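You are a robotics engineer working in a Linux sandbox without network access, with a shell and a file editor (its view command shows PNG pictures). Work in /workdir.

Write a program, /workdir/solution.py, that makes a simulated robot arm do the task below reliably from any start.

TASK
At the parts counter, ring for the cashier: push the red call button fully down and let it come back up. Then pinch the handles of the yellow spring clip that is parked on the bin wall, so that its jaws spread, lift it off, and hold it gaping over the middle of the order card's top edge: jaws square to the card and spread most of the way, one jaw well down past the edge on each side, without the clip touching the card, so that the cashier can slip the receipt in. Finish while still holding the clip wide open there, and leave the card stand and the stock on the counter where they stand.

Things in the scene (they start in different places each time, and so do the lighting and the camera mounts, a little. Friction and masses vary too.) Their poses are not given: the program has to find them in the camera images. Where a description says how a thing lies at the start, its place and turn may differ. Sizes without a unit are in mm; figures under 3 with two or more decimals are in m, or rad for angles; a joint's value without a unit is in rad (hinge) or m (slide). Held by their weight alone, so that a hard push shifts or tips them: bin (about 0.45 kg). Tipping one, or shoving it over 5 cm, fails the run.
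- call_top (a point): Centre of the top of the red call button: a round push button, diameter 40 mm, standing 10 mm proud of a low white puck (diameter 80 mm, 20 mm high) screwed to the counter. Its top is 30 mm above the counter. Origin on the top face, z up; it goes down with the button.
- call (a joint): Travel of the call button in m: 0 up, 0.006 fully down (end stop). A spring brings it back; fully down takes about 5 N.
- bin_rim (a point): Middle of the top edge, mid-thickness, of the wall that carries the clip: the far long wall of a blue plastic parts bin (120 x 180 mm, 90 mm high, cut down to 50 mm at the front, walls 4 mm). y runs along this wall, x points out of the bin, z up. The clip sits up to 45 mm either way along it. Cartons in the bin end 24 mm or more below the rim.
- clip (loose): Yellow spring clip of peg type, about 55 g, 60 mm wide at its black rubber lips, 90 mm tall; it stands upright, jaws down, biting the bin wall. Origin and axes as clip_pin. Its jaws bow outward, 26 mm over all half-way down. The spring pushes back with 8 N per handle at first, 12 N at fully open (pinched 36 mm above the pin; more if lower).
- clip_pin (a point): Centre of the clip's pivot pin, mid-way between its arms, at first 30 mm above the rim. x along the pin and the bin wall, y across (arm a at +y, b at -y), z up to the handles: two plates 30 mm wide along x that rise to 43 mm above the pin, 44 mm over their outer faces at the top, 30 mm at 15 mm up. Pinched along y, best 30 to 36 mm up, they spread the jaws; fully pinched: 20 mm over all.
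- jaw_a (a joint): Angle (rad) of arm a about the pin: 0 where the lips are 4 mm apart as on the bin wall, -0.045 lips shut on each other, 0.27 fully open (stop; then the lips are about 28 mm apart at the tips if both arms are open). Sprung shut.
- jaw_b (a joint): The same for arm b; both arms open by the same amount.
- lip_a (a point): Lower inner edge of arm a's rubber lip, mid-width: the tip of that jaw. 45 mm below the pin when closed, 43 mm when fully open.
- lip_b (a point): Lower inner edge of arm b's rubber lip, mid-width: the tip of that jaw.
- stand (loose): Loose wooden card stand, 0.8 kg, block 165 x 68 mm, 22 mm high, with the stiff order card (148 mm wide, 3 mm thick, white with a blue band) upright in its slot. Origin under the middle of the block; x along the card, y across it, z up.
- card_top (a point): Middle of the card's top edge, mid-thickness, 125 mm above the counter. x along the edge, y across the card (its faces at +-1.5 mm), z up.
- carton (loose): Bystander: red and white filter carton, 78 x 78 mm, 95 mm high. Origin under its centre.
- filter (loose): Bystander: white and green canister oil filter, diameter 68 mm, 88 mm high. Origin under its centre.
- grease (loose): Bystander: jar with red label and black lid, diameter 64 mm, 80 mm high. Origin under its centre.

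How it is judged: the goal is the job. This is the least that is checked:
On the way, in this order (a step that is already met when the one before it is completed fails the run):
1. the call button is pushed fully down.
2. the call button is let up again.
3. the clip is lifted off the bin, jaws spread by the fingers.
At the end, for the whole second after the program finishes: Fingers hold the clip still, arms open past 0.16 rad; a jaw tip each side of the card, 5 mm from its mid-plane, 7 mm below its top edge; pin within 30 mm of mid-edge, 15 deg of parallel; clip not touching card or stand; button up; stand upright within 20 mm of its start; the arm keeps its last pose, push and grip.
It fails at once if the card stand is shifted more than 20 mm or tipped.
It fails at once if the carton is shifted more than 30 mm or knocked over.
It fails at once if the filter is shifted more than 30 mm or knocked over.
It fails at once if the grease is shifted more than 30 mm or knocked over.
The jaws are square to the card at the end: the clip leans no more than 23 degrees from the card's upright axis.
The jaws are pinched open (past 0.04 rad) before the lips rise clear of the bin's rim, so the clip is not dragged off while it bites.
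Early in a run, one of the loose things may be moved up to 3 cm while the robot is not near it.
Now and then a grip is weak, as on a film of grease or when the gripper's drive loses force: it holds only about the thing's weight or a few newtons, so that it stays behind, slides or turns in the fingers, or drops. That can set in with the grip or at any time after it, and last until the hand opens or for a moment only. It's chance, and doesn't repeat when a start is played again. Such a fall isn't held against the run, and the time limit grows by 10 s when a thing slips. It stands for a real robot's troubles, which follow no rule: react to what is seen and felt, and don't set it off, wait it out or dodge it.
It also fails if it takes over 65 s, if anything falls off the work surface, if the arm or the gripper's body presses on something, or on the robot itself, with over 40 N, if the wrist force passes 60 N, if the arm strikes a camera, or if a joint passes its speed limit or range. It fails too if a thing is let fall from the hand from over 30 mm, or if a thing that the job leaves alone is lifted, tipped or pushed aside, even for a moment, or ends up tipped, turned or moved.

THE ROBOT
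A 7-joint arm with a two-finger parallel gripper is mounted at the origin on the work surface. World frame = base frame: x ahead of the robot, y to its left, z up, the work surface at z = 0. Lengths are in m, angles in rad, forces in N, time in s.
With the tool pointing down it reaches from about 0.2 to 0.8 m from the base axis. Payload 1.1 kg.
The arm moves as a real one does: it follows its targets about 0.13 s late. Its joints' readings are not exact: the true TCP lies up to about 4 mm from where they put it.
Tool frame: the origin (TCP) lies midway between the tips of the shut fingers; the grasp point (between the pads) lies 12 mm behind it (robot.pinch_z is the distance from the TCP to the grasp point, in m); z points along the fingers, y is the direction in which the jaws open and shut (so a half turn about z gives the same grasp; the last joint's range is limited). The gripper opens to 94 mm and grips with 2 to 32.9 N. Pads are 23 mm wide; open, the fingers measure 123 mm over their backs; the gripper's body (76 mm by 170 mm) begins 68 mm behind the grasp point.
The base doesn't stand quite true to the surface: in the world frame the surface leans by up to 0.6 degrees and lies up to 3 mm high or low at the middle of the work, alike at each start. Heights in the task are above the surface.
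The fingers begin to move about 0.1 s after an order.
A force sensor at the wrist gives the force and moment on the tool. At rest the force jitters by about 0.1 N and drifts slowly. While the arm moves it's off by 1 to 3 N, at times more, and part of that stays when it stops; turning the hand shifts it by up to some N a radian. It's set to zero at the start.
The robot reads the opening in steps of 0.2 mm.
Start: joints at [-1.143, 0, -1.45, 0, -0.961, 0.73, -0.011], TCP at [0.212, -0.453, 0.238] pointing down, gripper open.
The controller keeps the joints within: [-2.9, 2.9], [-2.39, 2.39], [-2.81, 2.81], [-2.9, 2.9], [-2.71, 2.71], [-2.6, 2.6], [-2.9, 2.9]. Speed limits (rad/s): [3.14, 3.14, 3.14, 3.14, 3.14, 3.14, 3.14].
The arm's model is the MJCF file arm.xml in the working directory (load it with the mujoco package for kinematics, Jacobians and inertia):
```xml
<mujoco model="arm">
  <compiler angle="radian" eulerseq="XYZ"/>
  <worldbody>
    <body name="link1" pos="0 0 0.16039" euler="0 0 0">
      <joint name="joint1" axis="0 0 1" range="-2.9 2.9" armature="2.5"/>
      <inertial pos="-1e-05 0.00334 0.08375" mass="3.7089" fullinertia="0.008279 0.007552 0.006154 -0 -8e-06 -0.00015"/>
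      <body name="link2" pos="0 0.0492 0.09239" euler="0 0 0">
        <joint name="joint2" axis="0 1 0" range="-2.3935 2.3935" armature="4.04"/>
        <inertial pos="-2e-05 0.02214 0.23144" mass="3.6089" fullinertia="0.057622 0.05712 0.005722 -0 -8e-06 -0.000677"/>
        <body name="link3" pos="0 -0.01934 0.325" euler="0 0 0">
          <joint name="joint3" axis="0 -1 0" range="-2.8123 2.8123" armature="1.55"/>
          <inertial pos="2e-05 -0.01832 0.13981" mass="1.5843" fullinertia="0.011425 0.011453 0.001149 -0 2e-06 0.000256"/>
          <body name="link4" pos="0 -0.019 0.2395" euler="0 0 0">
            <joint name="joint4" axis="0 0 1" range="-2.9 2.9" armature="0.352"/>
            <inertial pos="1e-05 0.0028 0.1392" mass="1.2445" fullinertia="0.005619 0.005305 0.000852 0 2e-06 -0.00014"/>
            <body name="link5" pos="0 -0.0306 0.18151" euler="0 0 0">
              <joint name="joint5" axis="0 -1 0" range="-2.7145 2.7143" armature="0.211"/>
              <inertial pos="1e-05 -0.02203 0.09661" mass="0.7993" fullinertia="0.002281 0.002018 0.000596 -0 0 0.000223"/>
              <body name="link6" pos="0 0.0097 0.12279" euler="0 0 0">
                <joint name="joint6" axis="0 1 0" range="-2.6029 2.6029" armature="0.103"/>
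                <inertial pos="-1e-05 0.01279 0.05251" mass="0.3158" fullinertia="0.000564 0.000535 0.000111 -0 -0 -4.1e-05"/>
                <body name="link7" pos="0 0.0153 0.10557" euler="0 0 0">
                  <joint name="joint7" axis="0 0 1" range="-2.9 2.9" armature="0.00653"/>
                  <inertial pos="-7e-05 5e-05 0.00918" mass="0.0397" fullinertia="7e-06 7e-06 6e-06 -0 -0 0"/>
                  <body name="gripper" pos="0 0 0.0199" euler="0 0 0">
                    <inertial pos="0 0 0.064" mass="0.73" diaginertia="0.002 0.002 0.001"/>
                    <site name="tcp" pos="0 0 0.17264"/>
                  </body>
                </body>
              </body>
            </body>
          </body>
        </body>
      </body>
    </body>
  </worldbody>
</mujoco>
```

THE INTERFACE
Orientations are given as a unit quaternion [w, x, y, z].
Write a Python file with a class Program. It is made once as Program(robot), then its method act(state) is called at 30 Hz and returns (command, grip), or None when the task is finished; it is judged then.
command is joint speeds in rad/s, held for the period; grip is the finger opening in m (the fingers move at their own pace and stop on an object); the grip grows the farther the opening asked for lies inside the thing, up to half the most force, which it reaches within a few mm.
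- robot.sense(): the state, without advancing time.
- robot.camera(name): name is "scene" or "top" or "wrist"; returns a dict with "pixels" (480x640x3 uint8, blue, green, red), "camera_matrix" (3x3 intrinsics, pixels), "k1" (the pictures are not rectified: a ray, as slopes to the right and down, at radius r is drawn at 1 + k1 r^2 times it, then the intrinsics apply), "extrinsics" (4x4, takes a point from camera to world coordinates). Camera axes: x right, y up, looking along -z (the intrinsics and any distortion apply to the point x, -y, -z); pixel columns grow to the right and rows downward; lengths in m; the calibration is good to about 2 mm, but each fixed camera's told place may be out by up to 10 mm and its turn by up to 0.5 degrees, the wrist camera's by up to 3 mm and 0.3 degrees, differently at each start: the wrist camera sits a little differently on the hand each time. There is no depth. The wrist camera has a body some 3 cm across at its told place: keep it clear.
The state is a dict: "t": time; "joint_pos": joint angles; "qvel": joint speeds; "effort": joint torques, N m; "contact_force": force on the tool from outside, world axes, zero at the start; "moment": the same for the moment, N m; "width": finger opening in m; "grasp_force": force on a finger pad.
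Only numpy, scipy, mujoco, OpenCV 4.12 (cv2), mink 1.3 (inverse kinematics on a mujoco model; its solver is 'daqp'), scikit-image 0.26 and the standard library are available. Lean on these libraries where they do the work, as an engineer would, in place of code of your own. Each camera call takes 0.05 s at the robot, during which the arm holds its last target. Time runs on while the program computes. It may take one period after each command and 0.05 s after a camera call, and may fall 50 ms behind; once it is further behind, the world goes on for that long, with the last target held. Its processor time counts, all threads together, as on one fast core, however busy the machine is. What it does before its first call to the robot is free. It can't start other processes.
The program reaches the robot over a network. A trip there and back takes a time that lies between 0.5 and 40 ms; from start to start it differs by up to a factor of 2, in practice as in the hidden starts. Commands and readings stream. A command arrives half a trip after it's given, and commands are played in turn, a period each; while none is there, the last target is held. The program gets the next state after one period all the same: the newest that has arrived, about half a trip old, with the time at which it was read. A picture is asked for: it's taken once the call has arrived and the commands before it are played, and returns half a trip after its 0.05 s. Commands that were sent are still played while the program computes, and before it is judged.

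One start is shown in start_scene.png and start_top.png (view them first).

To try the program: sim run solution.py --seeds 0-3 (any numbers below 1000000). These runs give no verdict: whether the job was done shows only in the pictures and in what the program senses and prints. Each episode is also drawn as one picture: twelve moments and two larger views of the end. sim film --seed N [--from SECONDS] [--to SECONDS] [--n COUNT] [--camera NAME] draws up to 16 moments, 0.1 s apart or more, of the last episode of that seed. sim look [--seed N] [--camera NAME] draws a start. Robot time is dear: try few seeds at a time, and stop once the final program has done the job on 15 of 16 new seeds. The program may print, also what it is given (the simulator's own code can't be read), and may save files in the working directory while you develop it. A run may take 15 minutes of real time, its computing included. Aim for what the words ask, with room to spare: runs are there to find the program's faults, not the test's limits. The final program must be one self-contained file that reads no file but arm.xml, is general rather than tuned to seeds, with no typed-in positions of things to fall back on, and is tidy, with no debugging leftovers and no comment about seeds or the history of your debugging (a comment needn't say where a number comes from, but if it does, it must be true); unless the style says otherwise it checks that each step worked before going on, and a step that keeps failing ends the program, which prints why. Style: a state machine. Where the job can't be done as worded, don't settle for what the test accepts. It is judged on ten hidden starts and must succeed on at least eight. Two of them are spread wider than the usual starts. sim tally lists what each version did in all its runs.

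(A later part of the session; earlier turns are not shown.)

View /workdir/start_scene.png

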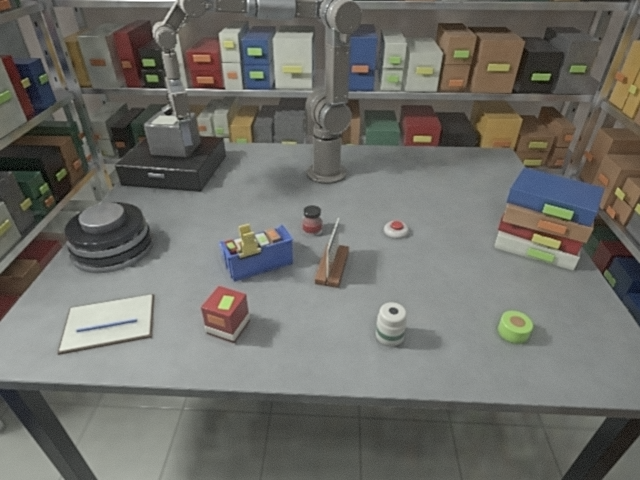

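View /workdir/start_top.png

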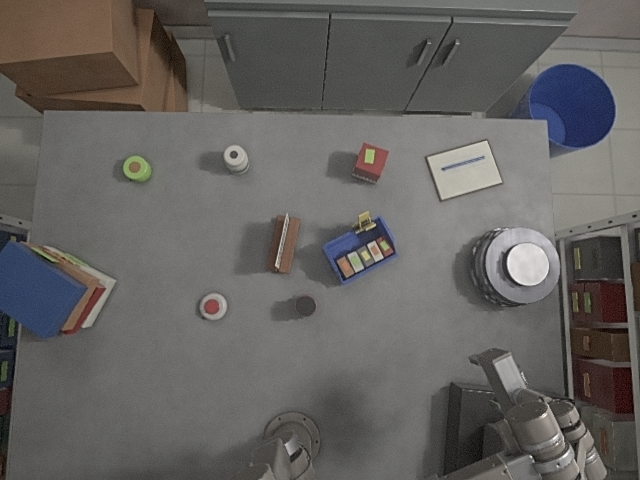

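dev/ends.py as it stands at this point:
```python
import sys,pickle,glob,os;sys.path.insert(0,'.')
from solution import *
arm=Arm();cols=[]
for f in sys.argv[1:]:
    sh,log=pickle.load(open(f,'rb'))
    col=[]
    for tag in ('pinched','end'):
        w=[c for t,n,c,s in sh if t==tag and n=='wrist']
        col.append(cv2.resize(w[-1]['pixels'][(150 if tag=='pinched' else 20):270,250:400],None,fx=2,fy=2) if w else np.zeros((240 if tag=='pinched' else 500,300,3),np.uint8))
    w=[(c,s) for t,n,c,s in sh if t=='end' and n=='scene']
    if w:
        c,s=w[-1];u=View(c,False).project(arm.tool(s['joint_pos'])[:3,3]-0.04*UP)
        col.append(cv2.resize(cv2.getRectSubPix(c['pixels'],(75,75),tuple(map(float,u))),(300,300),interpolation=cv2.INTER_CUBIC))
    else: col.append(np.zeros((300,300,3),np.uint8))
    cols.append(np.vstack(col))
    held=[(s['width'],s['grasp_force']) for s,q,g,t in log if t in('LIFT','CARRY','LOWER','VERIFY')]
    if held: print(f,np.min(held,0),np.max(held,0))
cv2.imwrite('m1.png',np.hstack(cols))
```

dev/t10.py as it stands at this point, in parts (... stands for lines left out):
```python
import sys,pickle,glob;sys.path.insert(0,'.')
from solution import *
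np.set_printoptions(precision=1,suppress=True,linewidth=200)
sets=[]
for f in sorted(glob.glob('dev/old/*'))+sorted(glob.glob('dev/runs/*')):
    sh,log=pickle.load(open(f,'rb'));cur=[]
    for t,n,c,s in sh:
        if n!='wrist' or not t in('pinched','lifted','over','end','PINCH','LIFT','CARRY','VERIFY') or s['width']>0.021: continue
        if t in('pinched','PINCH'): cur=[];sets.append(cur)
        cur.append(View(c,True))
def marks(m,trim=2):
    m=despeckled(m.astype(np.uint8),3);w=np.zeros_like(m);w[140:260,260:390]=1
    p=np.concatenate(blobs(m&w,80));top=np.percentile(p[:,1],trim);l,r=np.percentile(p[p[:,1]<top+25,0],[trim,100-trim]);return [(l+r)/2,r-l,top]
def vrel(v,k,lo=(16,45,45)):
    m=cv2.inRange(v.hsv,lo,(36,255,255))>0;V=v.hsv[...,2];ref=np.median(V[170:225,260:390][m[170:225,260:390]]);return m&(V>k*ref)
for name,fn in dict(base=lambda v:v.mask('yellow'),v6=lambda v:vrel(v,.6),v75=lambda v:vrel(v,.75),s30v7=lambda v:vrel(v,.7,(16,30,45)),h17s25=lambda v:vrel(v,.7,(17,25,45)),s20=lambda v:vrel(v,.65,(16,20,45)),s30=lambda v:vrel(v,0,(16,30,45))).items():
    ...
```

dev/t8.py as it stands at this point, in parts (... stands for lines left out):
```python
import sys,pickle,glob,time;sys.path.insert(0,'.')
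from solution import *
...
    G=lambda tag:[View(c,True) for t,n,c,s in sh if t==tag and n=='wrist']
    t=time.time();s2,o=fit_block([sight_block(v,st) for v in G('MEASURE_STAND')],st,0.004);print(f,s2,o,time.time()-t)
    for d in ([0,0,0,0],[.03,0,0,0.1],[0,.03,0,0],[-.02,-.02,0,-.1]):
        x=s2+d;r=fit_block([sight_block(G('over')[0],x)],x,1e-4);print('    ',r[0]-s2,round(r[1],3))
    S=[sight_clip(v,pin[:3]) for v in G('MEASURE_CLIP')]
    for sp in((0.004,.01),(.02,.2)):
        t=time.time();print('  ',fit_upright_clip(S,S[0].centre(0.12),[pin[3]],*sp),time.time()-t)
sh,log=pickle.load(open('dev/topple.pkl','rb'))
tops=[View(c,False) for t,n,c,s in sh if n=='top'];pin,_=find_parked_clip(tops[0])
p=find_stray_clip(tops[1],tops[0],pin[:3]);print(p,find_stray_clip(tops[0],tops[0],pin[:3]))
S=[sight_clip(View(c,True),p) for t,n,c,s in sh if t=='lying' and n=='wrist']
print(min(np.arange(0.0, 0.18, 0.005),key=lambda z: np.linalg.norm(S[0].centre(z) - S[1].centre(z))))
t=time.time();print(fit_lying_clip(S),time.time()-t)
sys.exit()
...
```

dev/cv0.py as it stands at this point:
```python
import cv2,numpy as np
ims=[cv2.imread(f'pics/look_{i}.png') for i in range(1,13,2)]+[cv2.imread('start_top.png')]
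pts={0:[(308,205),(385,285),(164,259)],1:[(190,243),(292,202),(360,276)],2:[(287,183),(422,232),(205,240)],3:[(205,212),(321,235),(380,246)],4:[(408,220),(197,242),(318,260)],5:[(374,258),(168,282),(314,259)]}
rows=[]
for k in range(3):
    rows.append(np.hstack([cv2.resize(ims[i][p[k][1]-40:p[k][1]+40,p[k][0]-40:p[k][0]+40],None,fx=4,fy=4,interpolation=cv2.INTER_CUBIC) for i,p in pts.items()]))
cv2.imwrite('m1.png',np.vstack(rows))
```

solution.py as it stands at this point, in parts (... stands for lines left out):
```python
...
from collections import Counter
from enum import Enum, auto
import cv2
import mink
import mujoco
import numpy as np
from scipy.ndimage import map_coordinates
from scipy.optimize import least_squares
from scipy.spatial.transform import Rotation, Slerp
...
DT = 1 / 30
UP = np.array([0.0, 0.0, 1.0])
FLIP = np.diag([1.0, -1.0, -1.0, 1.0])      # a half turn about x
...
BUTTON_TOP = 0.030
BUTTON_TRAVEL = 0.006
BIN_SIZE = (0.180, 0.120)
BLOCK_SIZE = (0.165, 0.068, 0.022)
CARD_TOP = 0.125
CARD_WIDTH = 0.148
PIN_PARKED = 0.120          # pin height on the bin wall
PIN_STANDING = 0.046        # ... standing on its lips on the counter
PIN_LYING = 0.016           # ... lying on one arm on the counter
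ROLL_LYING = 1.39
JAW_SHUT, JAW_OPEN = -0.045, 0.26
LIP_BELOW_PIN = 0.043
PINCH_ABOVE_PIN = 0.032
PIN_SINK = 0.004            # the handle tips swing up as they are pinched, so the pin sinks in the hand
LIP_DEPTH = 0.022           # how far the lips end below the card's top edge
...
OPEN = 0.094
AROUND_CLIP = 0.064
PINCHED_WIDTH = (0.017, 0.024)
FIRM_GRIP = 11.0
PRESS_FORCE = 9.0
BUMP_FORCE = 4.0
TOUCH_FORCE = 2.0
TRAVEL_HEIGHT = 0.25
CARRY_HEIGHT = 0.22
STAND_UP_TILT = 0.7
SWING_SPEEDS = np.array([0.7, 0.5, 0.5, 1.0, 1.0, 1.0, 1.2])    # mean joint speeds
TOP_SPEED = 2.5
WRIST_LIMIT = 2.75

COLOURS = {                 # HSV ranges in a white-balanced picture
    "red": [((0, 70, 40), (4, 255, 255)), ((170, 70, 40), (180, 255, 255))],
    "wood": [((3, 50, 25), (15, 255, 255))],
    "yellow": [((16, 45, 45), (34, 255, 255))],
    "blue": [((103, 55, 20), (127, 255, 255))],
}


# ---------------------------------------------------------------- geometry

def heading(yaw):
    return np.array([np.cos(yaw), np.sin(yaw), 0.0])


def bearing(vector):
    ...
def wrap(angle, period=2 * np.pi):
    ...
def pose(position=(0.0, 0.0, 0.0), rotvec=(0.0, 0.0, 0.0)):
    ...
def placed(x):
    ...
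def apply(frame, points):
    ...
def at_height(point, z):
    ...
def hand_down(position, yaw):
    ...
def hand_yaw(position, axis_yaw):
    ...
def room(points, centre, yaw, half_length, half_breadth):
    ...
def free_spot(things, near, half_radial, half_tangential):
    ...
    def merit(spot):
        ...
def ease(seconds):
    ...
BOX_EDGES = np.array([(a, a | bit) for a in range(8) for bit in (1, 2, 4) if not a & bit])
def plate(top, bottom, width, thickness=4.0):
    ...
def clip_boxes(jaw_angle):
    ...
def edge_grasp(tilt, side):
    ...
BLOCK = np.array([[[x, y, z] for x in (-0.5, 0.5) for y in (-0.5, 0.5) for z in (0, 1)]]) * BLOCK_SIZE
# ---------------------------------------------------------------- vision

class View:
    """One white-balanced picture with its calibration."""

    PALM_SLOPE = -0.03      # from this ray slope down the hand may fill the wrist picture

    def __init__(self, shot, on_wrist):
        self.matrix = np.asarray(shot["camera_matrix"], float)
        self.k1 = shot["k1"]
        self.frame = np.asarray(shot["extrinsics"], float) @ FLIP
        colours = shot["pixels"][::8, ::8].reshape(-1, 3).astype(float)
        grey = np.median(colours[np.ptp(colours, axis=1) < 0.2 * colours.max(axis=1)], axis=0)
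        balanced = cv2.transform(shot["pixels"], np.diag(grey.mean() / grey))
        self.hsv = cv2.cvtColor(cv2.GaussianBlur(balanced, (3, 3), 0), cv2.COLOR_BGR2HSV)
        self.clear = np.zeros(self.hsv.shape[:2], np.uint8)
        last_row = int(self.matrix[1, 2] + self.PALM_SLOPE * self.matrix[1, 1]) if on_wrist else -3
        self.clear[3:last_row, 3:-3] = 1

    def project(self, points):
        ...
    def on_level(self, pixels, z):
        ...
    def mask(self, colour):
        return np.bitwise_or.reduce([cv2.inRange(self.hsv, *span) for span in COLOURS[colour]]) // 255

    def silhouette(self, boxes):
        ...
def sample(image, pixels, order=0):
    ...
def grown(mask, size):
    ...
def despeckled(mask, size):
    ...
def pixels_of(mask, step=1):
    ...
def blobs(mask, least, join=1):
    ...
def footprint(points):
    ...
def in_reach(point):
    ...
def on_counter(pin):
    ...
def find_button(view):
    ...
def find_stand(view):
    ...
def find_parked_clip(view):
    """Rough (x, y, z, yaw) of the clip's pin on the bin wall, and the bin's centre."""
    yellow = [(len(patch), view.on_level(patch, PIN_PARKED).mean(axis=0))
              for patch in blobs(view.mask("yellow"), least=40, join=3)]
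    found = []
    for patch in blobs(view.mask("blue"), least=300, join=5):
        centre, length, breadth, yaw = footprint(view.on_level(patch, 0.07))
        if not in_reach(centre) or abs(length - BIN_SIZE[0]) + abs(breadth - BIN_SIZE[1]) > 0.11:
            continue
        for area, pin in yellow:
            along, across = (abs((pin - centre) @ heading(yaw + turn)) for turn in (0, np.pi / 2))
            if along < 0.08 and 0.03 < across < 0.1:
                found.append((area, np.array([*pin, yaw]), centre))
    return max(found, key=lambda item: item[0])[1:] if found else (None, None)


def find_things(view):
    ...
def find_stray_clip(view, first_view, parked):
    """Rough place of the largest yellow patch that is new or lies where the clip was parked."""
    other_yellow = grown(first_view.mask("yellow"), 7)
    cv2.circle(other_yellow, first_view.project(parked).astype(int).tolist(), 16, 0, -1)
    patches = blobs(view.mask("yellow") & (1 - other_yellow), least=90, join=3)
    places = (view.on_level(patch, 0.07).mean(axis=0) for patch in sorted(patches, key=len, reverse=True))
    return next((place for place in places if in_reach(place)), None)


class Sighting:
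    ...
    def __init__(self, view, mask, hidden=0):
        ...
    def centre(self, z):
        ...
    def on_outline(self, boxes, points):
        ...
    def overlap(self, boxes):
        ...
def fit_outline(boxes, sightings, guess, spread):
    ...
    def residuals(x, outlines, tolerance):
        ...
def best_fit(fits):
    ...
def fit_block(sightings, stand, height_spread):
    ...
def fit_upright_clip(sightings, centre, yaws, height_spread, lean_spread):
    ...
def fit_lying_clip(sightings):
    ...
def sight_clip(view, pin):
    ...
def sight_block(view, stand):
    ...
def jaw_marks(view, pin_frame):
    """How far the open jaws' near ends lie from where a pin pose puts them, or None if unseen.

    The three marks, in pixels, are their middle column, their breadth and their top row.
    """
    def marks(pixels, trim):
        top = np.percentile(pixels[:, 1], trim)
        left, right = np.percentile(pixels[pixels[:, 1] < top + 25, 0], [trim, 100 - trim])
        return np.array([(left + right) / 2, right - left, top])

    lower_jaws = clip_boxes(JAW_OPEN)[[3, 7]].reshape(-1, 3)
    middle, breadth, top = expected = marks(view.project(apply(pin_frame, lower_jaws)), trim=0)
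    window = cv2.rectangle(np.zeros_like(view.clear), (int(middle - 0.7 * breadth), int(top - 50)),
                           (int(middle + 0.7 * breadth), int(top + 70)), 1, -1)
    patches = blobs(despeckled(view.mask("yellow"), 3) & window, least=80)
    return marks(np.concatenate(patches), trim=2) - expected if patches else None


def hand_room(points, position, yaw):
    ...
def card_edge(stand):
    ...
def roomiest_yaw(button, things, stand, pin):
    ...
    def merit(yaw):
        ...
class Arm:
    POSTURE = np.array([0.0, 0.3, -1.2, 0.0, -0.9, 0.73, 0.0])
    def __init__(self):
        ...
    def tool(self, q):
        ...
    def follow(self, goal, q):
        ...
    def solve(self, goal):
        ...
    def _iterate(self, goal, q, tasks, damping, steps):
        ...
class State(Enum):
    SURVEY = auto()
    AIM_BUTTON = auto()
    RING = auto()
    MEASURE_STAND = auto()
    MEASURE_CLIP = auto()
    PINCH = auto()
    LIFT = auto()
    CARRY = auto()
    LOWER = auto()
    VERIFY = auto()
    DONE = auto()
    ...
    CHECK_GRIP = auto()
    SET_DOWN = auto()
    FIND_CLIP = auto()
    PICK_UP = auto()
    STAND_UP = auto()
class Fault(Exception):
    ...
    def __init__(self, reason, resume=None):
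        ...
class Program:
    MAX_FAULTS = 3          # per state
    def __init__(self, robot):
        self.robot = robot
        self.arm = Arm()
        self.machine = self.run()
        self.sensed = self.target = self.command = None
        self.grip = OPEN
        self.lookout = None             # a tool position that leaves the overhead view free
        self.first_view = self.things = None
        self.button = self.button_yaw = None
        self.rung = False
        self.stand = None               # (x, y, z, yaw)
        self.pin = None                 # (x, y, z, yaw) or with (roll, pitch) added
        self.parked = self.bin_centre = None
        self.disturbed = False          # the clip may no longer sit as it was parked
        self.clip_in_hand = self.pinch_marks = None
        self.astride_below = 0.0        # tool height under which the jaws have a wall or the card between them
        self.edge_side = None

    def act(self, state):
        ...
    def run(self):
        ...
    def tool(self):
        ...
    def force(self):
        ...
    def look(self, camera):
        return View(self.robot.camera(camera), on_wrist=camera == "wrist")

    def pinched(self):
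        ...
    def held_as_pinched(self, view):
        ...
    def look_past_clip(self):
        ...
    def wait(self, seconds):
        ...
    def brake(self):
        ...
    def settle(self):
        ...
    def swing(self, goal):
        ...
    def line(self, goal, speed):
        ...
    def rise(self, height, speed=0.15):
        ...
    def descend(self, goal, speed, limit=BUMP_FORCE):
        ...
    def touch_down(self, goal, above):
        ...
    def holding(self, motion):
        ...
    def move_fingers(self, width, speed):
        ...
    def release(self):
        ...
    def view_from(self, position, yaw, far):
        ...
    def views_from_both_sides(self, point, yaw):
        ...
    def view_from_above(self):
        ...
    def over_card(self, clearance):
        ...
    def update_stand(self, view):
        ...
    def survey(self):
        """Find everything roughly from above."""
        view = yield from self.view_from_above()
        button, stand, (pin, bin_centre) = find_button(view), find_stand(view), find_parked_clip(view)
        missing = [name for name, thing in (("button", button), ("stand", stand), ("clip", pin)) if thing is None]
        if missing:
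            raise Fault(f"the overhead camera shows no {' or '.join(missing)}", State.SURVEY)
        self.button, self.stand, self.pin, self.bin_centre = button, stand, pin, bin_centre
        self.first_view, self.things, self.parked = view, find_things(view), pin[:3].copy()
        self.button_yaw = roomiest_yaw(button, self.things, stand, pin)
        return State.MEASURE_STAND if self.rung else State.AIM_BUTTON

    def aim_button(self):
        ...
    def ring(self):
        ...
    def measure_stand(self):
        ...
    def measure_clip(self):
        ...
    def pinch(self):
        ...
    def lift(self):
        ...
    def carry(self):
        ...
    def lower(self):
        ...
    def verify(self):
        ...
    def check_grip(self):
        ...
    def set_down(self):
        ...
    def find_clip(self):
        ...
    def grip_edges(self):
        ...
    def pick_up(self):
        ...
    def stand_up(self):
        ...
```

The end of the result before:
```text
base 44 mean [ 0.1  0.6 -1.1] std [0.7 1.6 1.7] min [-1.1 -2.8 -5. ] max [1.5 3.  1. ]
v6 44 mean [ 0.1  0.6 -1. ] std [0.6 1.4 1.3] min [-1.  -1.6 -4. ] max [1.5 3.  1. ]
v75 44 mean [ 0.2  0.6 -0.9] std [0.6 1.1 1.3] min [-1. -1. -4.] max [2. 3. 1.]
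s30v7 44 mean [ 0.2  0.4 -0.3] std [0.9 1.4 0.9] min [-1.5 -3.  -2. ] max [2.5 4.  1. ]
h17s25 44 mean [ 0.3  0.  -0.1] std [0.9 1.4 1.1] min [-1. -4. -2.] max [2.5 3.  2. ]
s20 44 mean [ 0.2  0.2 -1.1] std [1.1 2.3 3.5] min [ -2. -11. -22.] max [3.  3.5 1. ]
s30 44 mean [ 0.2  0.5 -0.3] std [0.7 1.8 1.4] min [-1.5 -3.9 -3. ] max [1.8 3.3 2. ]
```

```bash
cd /workdir; python - <<'E'
exec(open('dev/ed.py').read())
span('''    window = cv2.rectangle''','''    return marks(np.concatenate''','''    rows, columns = np.ogrid[:view.clear.shape[0], :view.clear.shape[1]]
    window = (abs(abs(columns - middle) - 0.45 * breadth) < 0.25 * breadth) & (abs(rows - top - 10) < 60)
    yellow = (view.mask("pale yellow") > 0) & window
    if not yellow.any():
        return None
    lit = yellow & (view.hsv[..., 2] > 0.7 * np.median(view.hsv[..., 2][yellow]))
    patches = blobs(despeckled(lit.astype(np.uint8), 3), least=60)
''')
sub('''    "blue":''','''    "pale yellow": [((16, 35, 45), (36, 255, 255))],
    "blue":''')
sub('(5, 5, 6)','(5, 6, 6)')
save()
E
cat > dev/t11.py <<'E'
exec(open('dev/t10.py').read().split('def marks')[0].replace("cur.append(View(c,True))","cur.append((View(c,True),Arm().tool(s['joint_pos'])@FLIP@pose([0,0,-0.0245])))"))
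for s in sets:
    m=[jaw_marks(*v) for v in s];print(m[0],[x-m[0] for x in m[1:]])
E
python dev/t11.py; for s in $(seq 100 159); do sim look --seed $s --camera top >/dev/null; done; ls pics/look* | wc -l
cat > dev/t12.py <<'E'
import sys,pickle,glob;sys.path.insert(0,'.')
from solution import *
np.set_printoptions(precision=2,suppress=True,linewidth=200)
sh,log=pickle.load(open('dev/topple.pkl','rb'));R=[];tiles=[]
for i in list(range(1,13,2))+list(range(14,98)):
    c=dict(sh[0][2]);c['pixels']=cv2.imread(f'pics/look_{i}.png');v=View(c,False)
    b,s,(k,_)=find_button(v),find_stand(v),find_parked_clip(v)
    im=c['pixels'].copy()
    for q in (b,s,k):
        if q is not None: cv2.circle(im,v.project(q[:3]).astype(int).tolist(),3,(0,255,0),2)
    for q in (s,k):
        if q is not None: cv2.polylines(im,[v.project(q[:3]+np.outer([-.12,.12],heading(q[3]))).astype(np.int32)],False,(0,255,0))
    if i>=38: tiles.append(cv2.resize(im[140:330,100:500],None,fx=.8,fy=.8,interpolation=cv2.INTER_AREA))
    if b is None or s is None or k is None: print('MISSING',i,b,s,k);continue
    o=[]
    for q in (s,k):
        u=v.project(q[:3]).astype(int);h=v.hsv[u[1]-8:u[1]+8,u[0]-8:u[0]+8].reshape(-1,3);h=h[(h[:,1]>45)&(h[:,0]<50)];o+=list(np.median(h,0))
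    R.append(o+[np.hypot(*q[:2]) for q in (b,s,k)])
print(np.percentile(R,[0,5,50,95,100],axis=0))
cv2.imwrite('m1.png',np.vstack([np.hstack(tiles[i*6:6+i*6]) for i in range(10)]))
E
python dev/t12.py
```

View /workdir/m1.png

```text
[ 1.3 -1.3  4.9] [array([ 0.,  0., -1.]), array([ 0.4,  1. , -2. ]), array([-0.1,  0.9, -1.6]), array([ 0.5,  1. , -2. ])]
[ 3.3 -1.2  2.9] [array([ 0.,  0., -1.]), array([-0.7,  2. , -2.2]), array([ 2.7,  0.8, -3.9]), array([-1.5,  1. , -2. ])]
[ 2.8 -2.2  2.9] [array([ 0. ,  0. , -0.7]), array([-0.1,  4. , -0.9]), array([-0.4,  2.5, -0. ]), array([ 0.,  2., -1.])]
[ 0.3 -1.2  3.9] [array([0.5, 1. , 0. ]), array([ 0.8,  2. , -0. ]), array([-1.3,  1.8, -0.5]), array([ 1., -0.,  0.])]
[ 0.3 -1.3  4.9] [array([0., 0., 0.]), array([ 0.5,  1. , -1. ]), array([ 0.4,  0.9, -1.1]), array([ 0.5,  1. , -1. ])]
[ 1.8 -2.2  1.9] [array([-0.,  0., -0.]), array([1.5, 1. , 1. ]), array([1.2, 0.9, 0.4]), array([2. , 2. , 1.9])]
[ 1.3 -1.3  4.9] []
[ 0.8 -0.3  4. ] [array([-0. ,  0. , -0.1]), array([ 0.5,  1. , -2. ]), array([ 0.1,  2. , -2.2]), array([ 0. ,  2. , -2.1])]
[ 2.3 -1.2  4.7] [array([-0. , -0. , -1.8])]
[-0.2 -0.2 -2.1] [array([ 0.5, -1. , -0. ]), array([-0.2,  1.8,  0.1]), array([ 0., -0.,  0.]), array([0.5, 1. , 0. ])]
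[ 1.1 -0.9  3.9] [array([ 0.2,  1.7, -1. ]), array([ 1.5,  2.7, -0.9])]
[ 1.8 -0.2  1.9] [array([-0. ,  1.5,  0. ]), array([-0.2, -0. ,  0.1]), array([-0.5, -1. , -0. ]), array([-0.5, -1. ,  0. ])]
[ 2.3 -1.2  2.9] [array([ 0. , -0. , -0.4])]
[ 2.8 -0.2 -1.3] [array([ 0. , -2. ,  0.2]), array([-0.4, -1. ,  0.2]), array([-0. , -2. ,  0.2]), array([ 0. , -2. ,  0.2])]
97
[[  9.    62.    62.    17.    59.   101.     0.42   0.42   0.48]
 [ 10.    70.    74.22  19.    66.   110.     0.45   0.47   0.51]
 [ 11.    85.5  106.5   23.    74.5  124.75   0.59   0.56   0.62]
 [ 13.   102.1  127.82  28.    87.65 145.65   0.71   0.68   0.71]
 [ 13.   105.   142.5   29.    97.   156.     0.72   0.71   0.72]]
```

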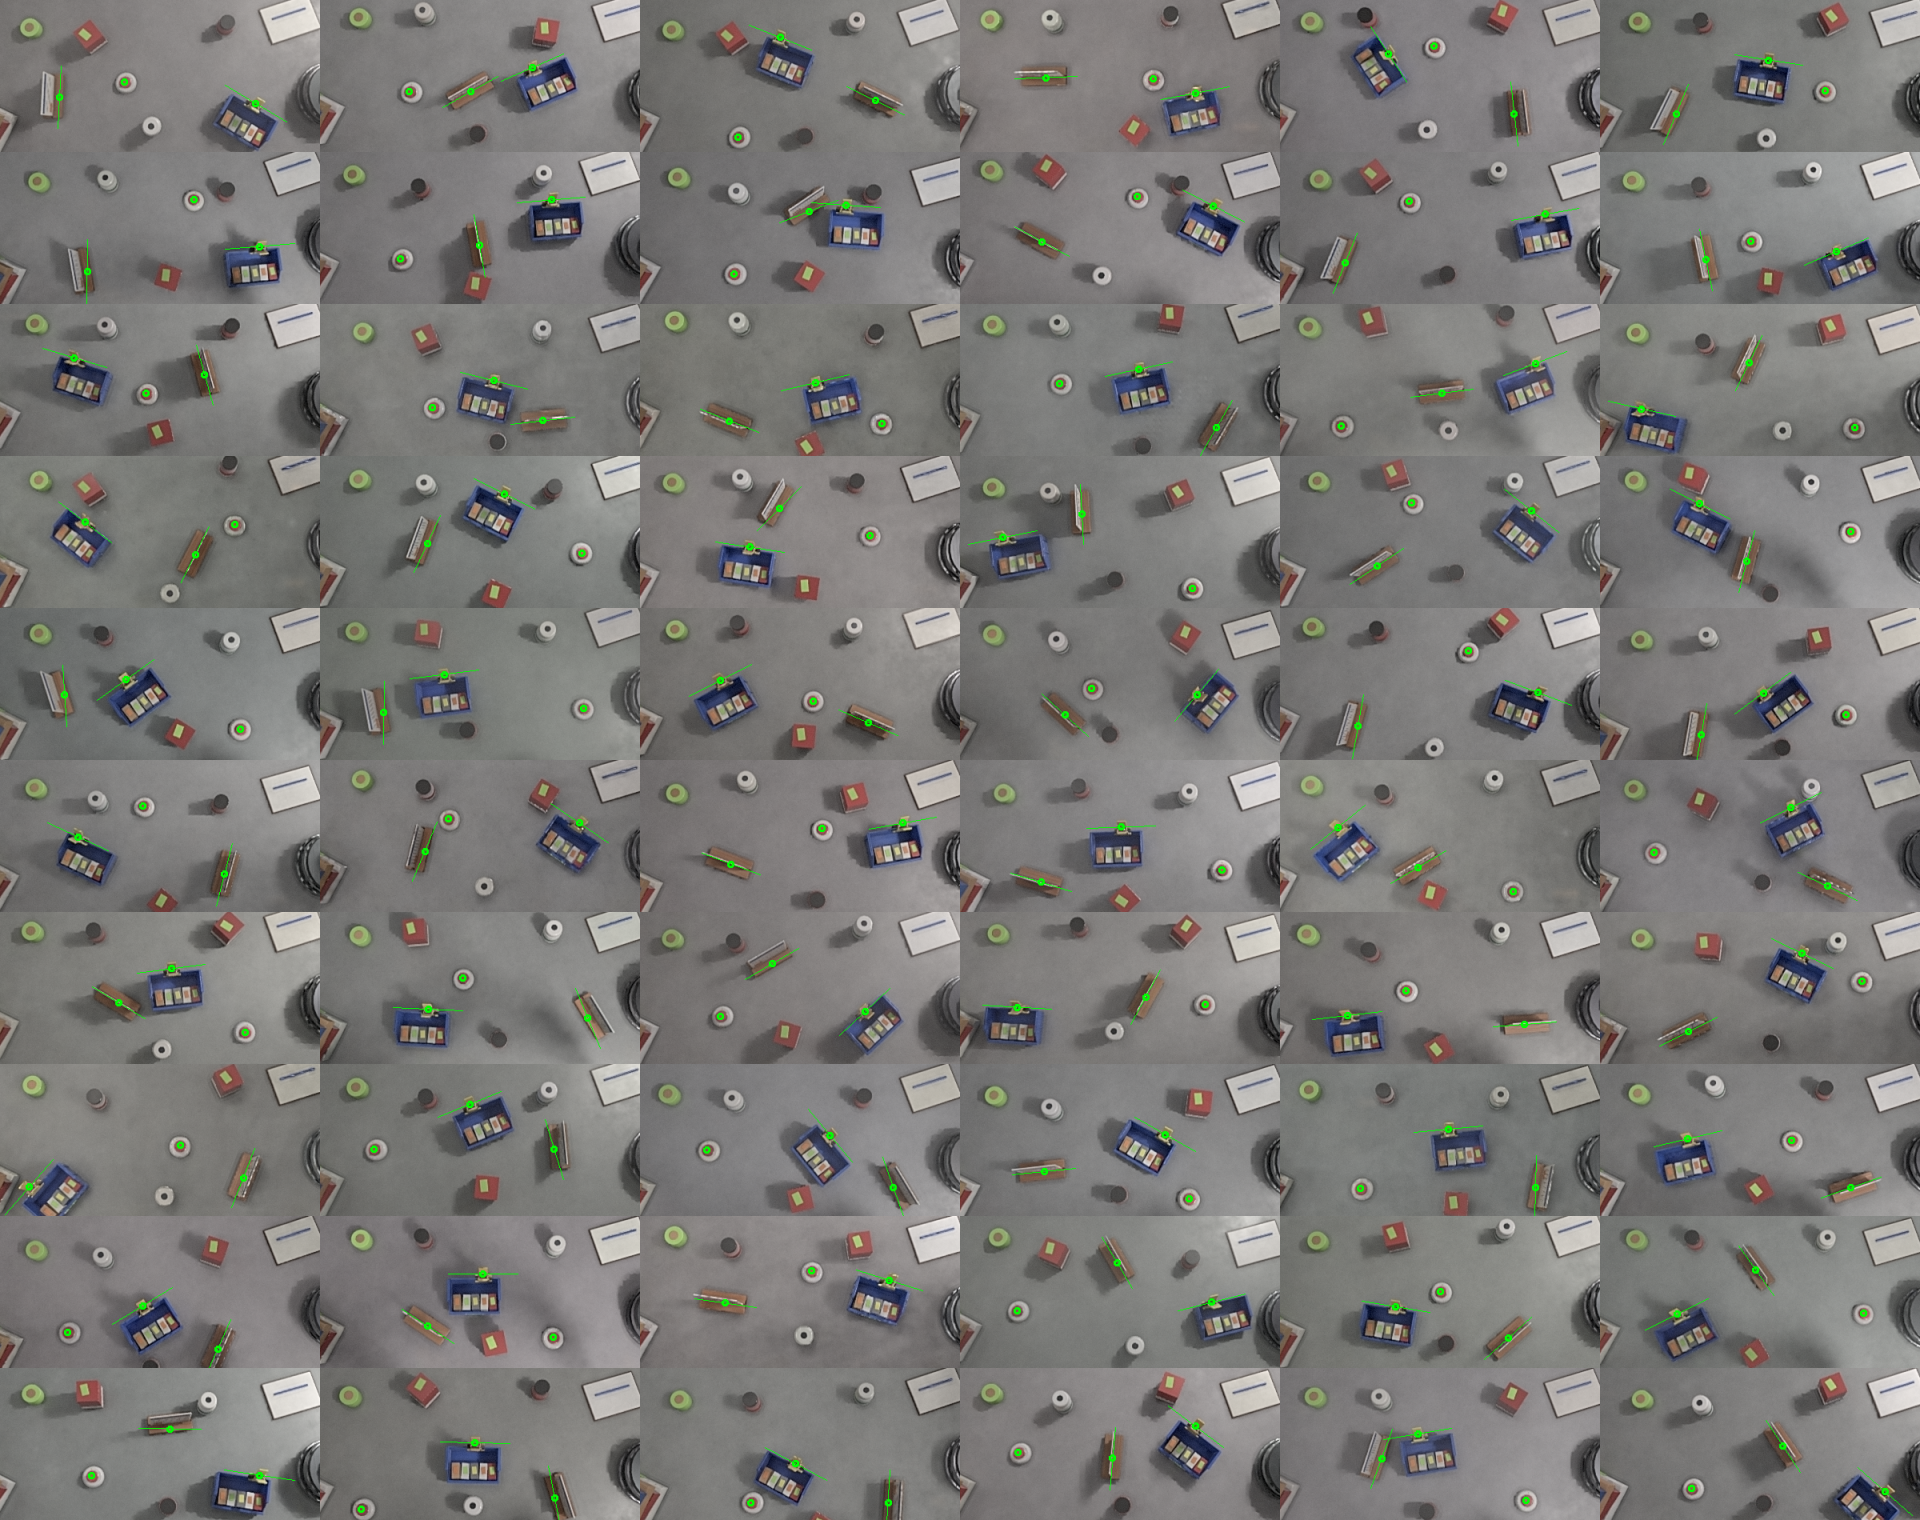

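```bash
cd /workdir; python - <<'E'
exec(open('dev/ed.py').read())
span('COLOURS = {','# ---------------------------------------------------------------- geometry','''WOOD_YELLOW_HUE = 15        # first guess at the hue that parts the wooden block from the clip


''')
sub('''    def __init__(self, shot, on_wrist):
''','''    def __init__(self, shot, on_wrist, wood_yellow_hue):
        self.colours = {    # HSV ranges
            "red": [((0, 60, 40), (4, 255, 255)), ((170, 60, 40), (180, 255, 255))],
            "wood": [((3, 42, 25), (wood_yellow_hue - 1, 255, 255))],
            "yellow": [((wood_yellow_hue, 38, 45), (34, 255, 255))],
            "blue": [((103, 50, 20), (127, 255, 255))],
        }
''')
sub('''        colours = shot["pixels"][::8, ::8].reshape(-1, 3).astype(float)
        grey = np.median(colours[np.ptp(colours, axis=1) < 0.2 * colours.max(axis=1)], axis=0)''','''        bgr = shot["pixels"][::8, ::8].reshape(-1, 3).astype(float)
        grey = np.median(bgr[np.ptp(bgr, axis=1) < 0.2 * bgr.max(axis=1)], axis=0)''')
sub('for span in COLOURS[colour]]) // 255\n','''for span in self.colours[colour]]) // 255

    def warm_hue(self, point):
        """Median hue of the wooden or yellow pixels around a point."""
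        near = cv2.circle(np.zeros_like(self.clear), self.project(point).astype(int).tolist(), 10, 1, -1)
        hues = self.hsv[..., 0][(near & (self.mask("wood") | self.mask("yellow"))) > 0]
        return np.median(hues) if len(hues) else WOOD_YELLOW_HUE
''')
sub('view.mask("pale yellow")','view.mask("yellow")')
sub('on_wrist=camera == "wrist")','camera == "wrist", self.wood_yellow_hue)')
sub('''        self.first_view = self.things = None
''','''        self.first_view = self.things = None
        self.wood_yellow_hue = WOOD_YELLOW_HUE
''')
sub('''        self.button_yaw = roomiest''','''        self.wood_yellow_hue = int(np.ceil((view.warm_hue(stand[:3]) + view.warm_hue(pin[:3])) / 2))
        self.button_yaw = roomiest''')
save()
t=open('dev/t12.py').read().replace('View(c,False)','View(c,False,15)').replace("    o=[]\n","    o=[];hs=v.warm_hue(s[:3]),v.warm_hue(k[:3])\n    if hs[1]<19.5 or hs[1]>28.5: print(i,'seed',i+62 if i>=38 else i-7,hs)\n")
open('dev/t12.py','w').write(t)
E
sed -i 's/View(c,False)/View(c,False,15)/' dev/ends.py; python dev/t12.py
```

View /workdir/m1.png

```text
5 seed -2 (np.float64(12.0), np.float64(19.0))
16 seed 9 (np.float64(11.0), np.float64(19.0))
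26 seed 19 (np.float64(10.0), np.float64(18.0))
28 seed 21 (np.float64(10.0), np.float64(19.0))
32 seed 25 (np.float64(11.0), np.float64(19.0))
33 seed 26 (np.float64(12.0), np.float64(29.0))
35 seed 28 (np.float64(12.0), np.float64(18.0))
54 seed 116 (np.float64(10.0), np.float64(19.0))
56 seed 118 (np.float64(10.0), np.float64(17.0))
97 seed 159 (np.float64(11.0), np.float64(19.0))
[[  9.    62.    62.    17.    59.5  103.     0.42   0.42   0.48]
 [ 10.    69.45  74.    19.    65.45 110.     0.45   0.47   0.51]
 [ 11.    85.5  107.    23.    74.25 125.25   0.59   0.56   0.62]
 [ 13.   101.78 127.55  28.    87.65 145.1    0.71   0.68   0.71]
 [ 13.   105.5  145.    29.    97.   155.     0.72   0.71   0.72]]
```

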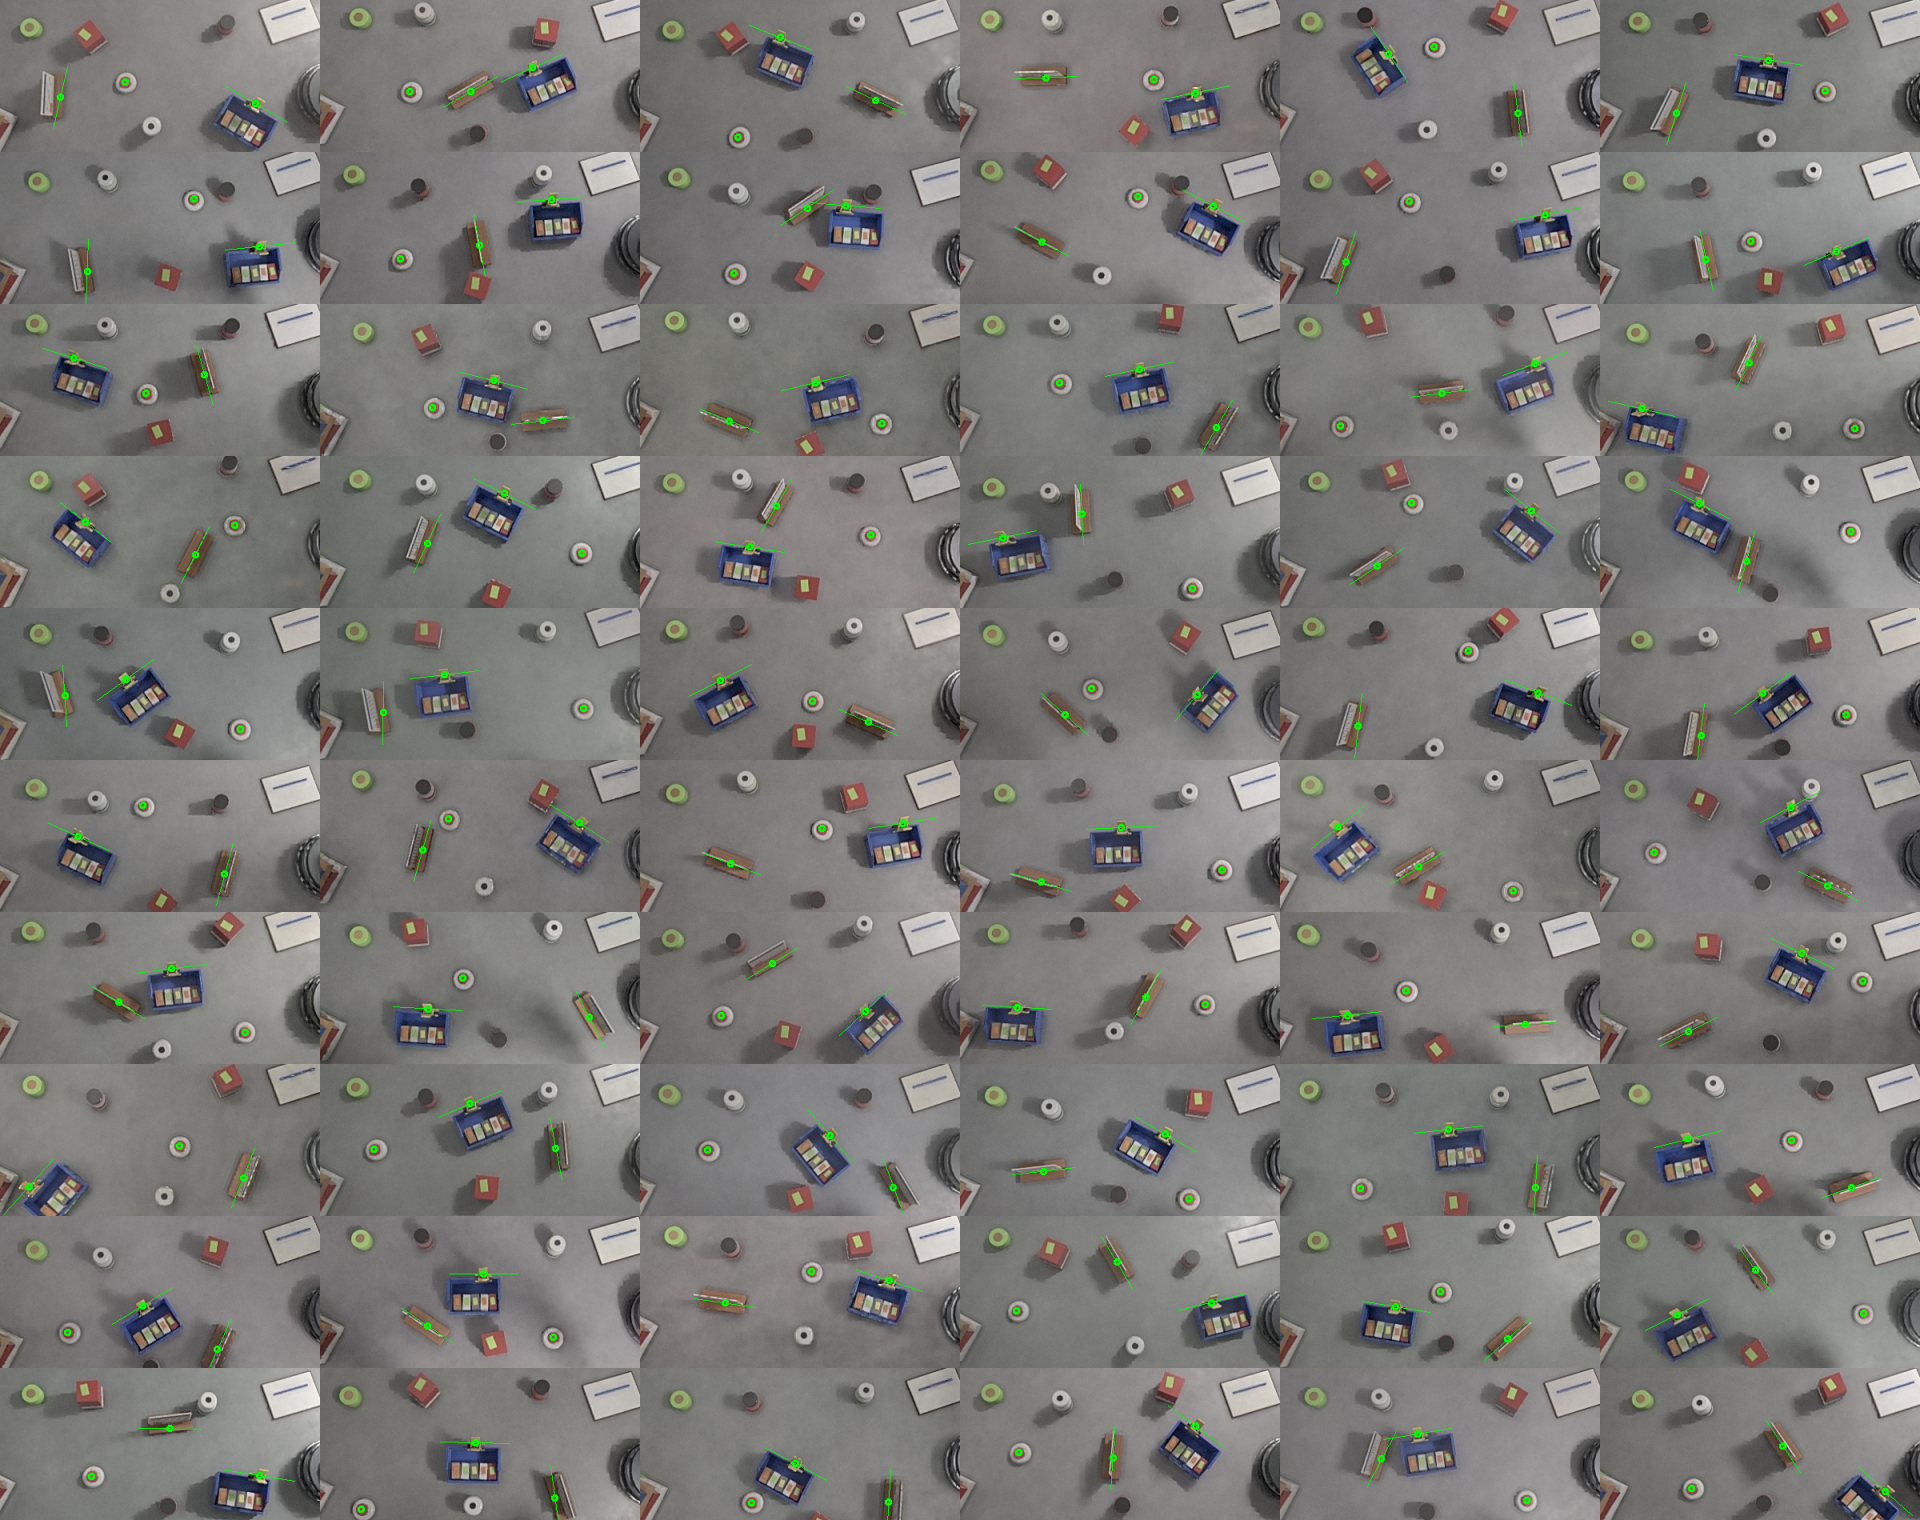

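```bash
cd /workdir; mv dev/runs/* dev/old/ ; cat solution.py dev/hooks.py > dev/dbg.py; sim run dev/dbg.py --seeds 118,108,142,156,158,159 | grep -v drawn; python dev/ends.py $(ls -tr dev/runs/*)
```

View /workdir/m1.png

```text
seed 118: ran (24.88 s)
  peaks (forces smoothed over 0.04 s; joint_speed as a share of its limit): {'wrist_N': 13.55, 'joint_speed': 0.42}
  printed:
       9.1 button 12.975 6.206 0.01
       11.7 stand [ 0.477  -0.1023  0.0019  2.6514] 0.986
       14.4 clip [ 0.5892  0.2757  0.1205  4.0379  0.0049 -0.0039] 0.941
       17.8 pinch 19.685 [ 1.9653 -0.6415  0.562 ]
       19.6 marks [-0.3059 -0.0001  0.0067]
       21.1 marks [-1.7661  2.9774 -0.9631]
       21.1 stand again [ 0.4773 -0.1026  0.0019  2.6507] 0.982
       23.3 marks [-1.2886  1.9983 -0.9947]
       23.3 stand again [ 0.478  -0.1024  0.0018  2.6508] 0.983
       23.5 miss [-0.2603  0.337   0.94  ] -0.022
    23.5 s: holding the clip open over the card.
       23.5 end w=0.0197 F=16.4
       saved /workdir/dev/runs/r_375543.pkl button [ 0.5791 -0.253   0.03  ]
seed 108: ran (25.69 s)
  peaks (forces smoothed over 0.04 s; joint_speed as a share of its limit): {'wrist_N': 12.03, 'joint_speed': 0.49}
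  printed:
       10.3 button 11.448 6.473 -0.368
       13.7 stand [ 0.6791 -0.0052  0.0018  2.2196] 0.976
       15.6 clip [ 0.6503 -0.139   0.1197  1.5387  0.0012  0.0011] 0.936
       19.1 pinch 19.685 [-0.4535 -0.7581  4.8384]
       20.9 marks [ 0.055  -0.0002 -1.0088]
       22.0 marks [ 1.4134  0.9478 -1.8662]
       22.0 stand again [ 0.6798 -0.0056  0.0018  2.2163] 0.986
       24.1 marks [ 1.05    0.0036 -2.02  ]
       24.1 stand again [ 0.6803 -0.006   0.0018  2.2173] 0.982
       24.3 miss [ 0.3016 -0.5097  1.0035] -0.048
    24.3 s: holding the clip open over the card.
       24.3 end w=0.0197 F=16.4
       saved /workdir/dev/runs/r_390834.pkl button [0.4213 0.2407 0.03  ]
seed 142: ran (26.71 s, 0.05 s of it while the program computed)
  peaks (forces smoothed over 0.04 s; joint_speed as a share of its limit): {'wrist_N': 11.57, 'joint_speed': 0.5}
  printed:
       9.3 button 11.026 6.329 -0.31
       11.5 stand [ 0.4238 -0.2961  0.003   2.7431] 0.981
       15.2 clip [0.3947 0.4276 0.1206 2.4549 0.0004 0.0065] 0.941
       18.7 pinch 19.685 [ 1.4256 -0.7492  4.271 ]
       20.5 marks [-0.1962 -0.0046 -0.6027]
       23.0 marks [ 0.3024  0.9884 -0.9776]
       23.0 stand again [ 0.4253 -0.2968  0.003   2.7442] 0.99
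       25.2 marks [ 0.2164  0.8397 -1.0122]
       25.2 stand again [ 0.4253 -0.2973  0.003   2.743 ] 0.992
       25.3 miss [-0.5276 -0.2163  0.9596] 0.068
    25.3 s: holding the clip open over the card.
       25.3 end w=0.0197 F=16.4
       saved /workdir/dev/runs/r_402802.pkl button [ 0.5377 -0.0684  0.03  ]
seed 156: ran (26.52 s)
  peaks (forces smoothed over 0.04 s; joint_speed as a share of its limit): {'wrist_N': 11.92, 'joint_speed': 0.48}
  printed:
       10.2 button 11.495 6.368 -0.382
       13.4 stand [ 0.3617 -0.3152  0.002   3.0355] 0.972
       16.0 clip [0.5022 0.0326 0.1201 4.2058 0.0031 0.0001] 0.947
       19.4 pinch 19.84 [4.5702 0.2417 4.367 ]
       21.2 marks [-0.861  -0.3216 -0.9946]
       22.8 marks [-0.6745 -0.0186 -1.9507]
       22.8 stand again [ 0.3619 -0.316   0.002   3.0379] 0.991
       25.0 marks [-0.693   0.0019 -2.0132]
       25.0 stand again [ 0.3624 -0.3161  0.002   3.0378] 0.989
       25.1 miss [-0.3269  0.2207  0.9377] 0.005
    25.1 s: holding the clip open over the card.
       25.1 end w=0.0198 F=16.3
       saved /workdir/dev/runs/r_377938.pkl button [0.379  0.2001 0.03  ]
seed 158: ran (26.18 s)
  peaks (forces smoothed over 0.04 s; joint_speed as a share of its limit): {'wrist_N': 11.58, 'joint_speed': 0.41}
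  printed:
       8.5 button 11.119 6.23 -0.347
       11.8 stand [0.5437 0.2369 0.0039 2.8842] 0.627
    11.8 s, MEASURE_STAND: the wrist camera does not see the stand
       18.2 stand [0.5439 0.2366 0.0036 2.8843] 0.621
    18.2 s, MEASURE_STAND: the wrist camera does not see the stand
       24.6 stand [0.544  0.2367 0.0027 2.883 ] 0.628
    24.6 s, MEASURE_STAND: the wrist camera does not see the stand
    Giving up in MEASURE_STAND after 3 failed tries: the wrist camera does not see the stand
       24.8 end w=0.0939 F=0.0
       saved /workdir/dev/runs/r_366023.pkl button [ 0.3804 -0.3175  0.03  ]
seed 159: ran (28.67 s)
  peaks (forces smoothed over 0.04 s; joint_speed as a share of its limit): {'wrist_N': 11.01, 'joint_speed': 0.71}
  printed:
       10.4 button 10.918 6.411 -0.243
       13.9 stand [ 0.5915 -0.0644  0.0021  3.7347] 0.991
       17.3 clip [ 0.4048 -0.4004  0.1191  0.8115 -0.0041 -0.0028] 0.94
       20.8 pinch 20.305 [-0.6731 -0.7695  3.599 ]
       22.6 marks [ 0.6369 -1.005  -0.008 ]
       24.9 marks [ 2.074   1.9805 -2.0259]
       24.9 stand again [ 0.5925 -0.0647  0.0021  3.7347] 0.992
       27.1 marks [ 1.9322  1.5805 -1.9939]
       27.1 stand again [ 0.5931 -0.0649  0.0021  3.736 ] 0.995
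       27.3 miss [-0.2689  0.0874  1.007 ] -0.045
    27.3 s: holding the clip open over the card.
       27.3 end w=0.0203 F=15.9
       saved /workdir/dev/runs/r_377662.pkl button [0.4318 0.2692 0.03  ]
6 run
dev/runs/r_375543.pkl [ 0.019685   16.43525362] [ 0.019685   16.44586354]
dev/runs/r_402802.pkl [ 0.019685   16.44806385] [ 0.019685   16.44936025]
dev/runs/r_377938.pkl [ 0.01984    16.33388221] [ 0.01984    16.34139329]
dev/runs/r_390834.pkl [ 0.019685   16.43207699] [ 0.019685   16.43958271]
dev/runs/r_377662.pkl [ 0.020305  15.8826068] [ 0.020305   15.90129554]
```

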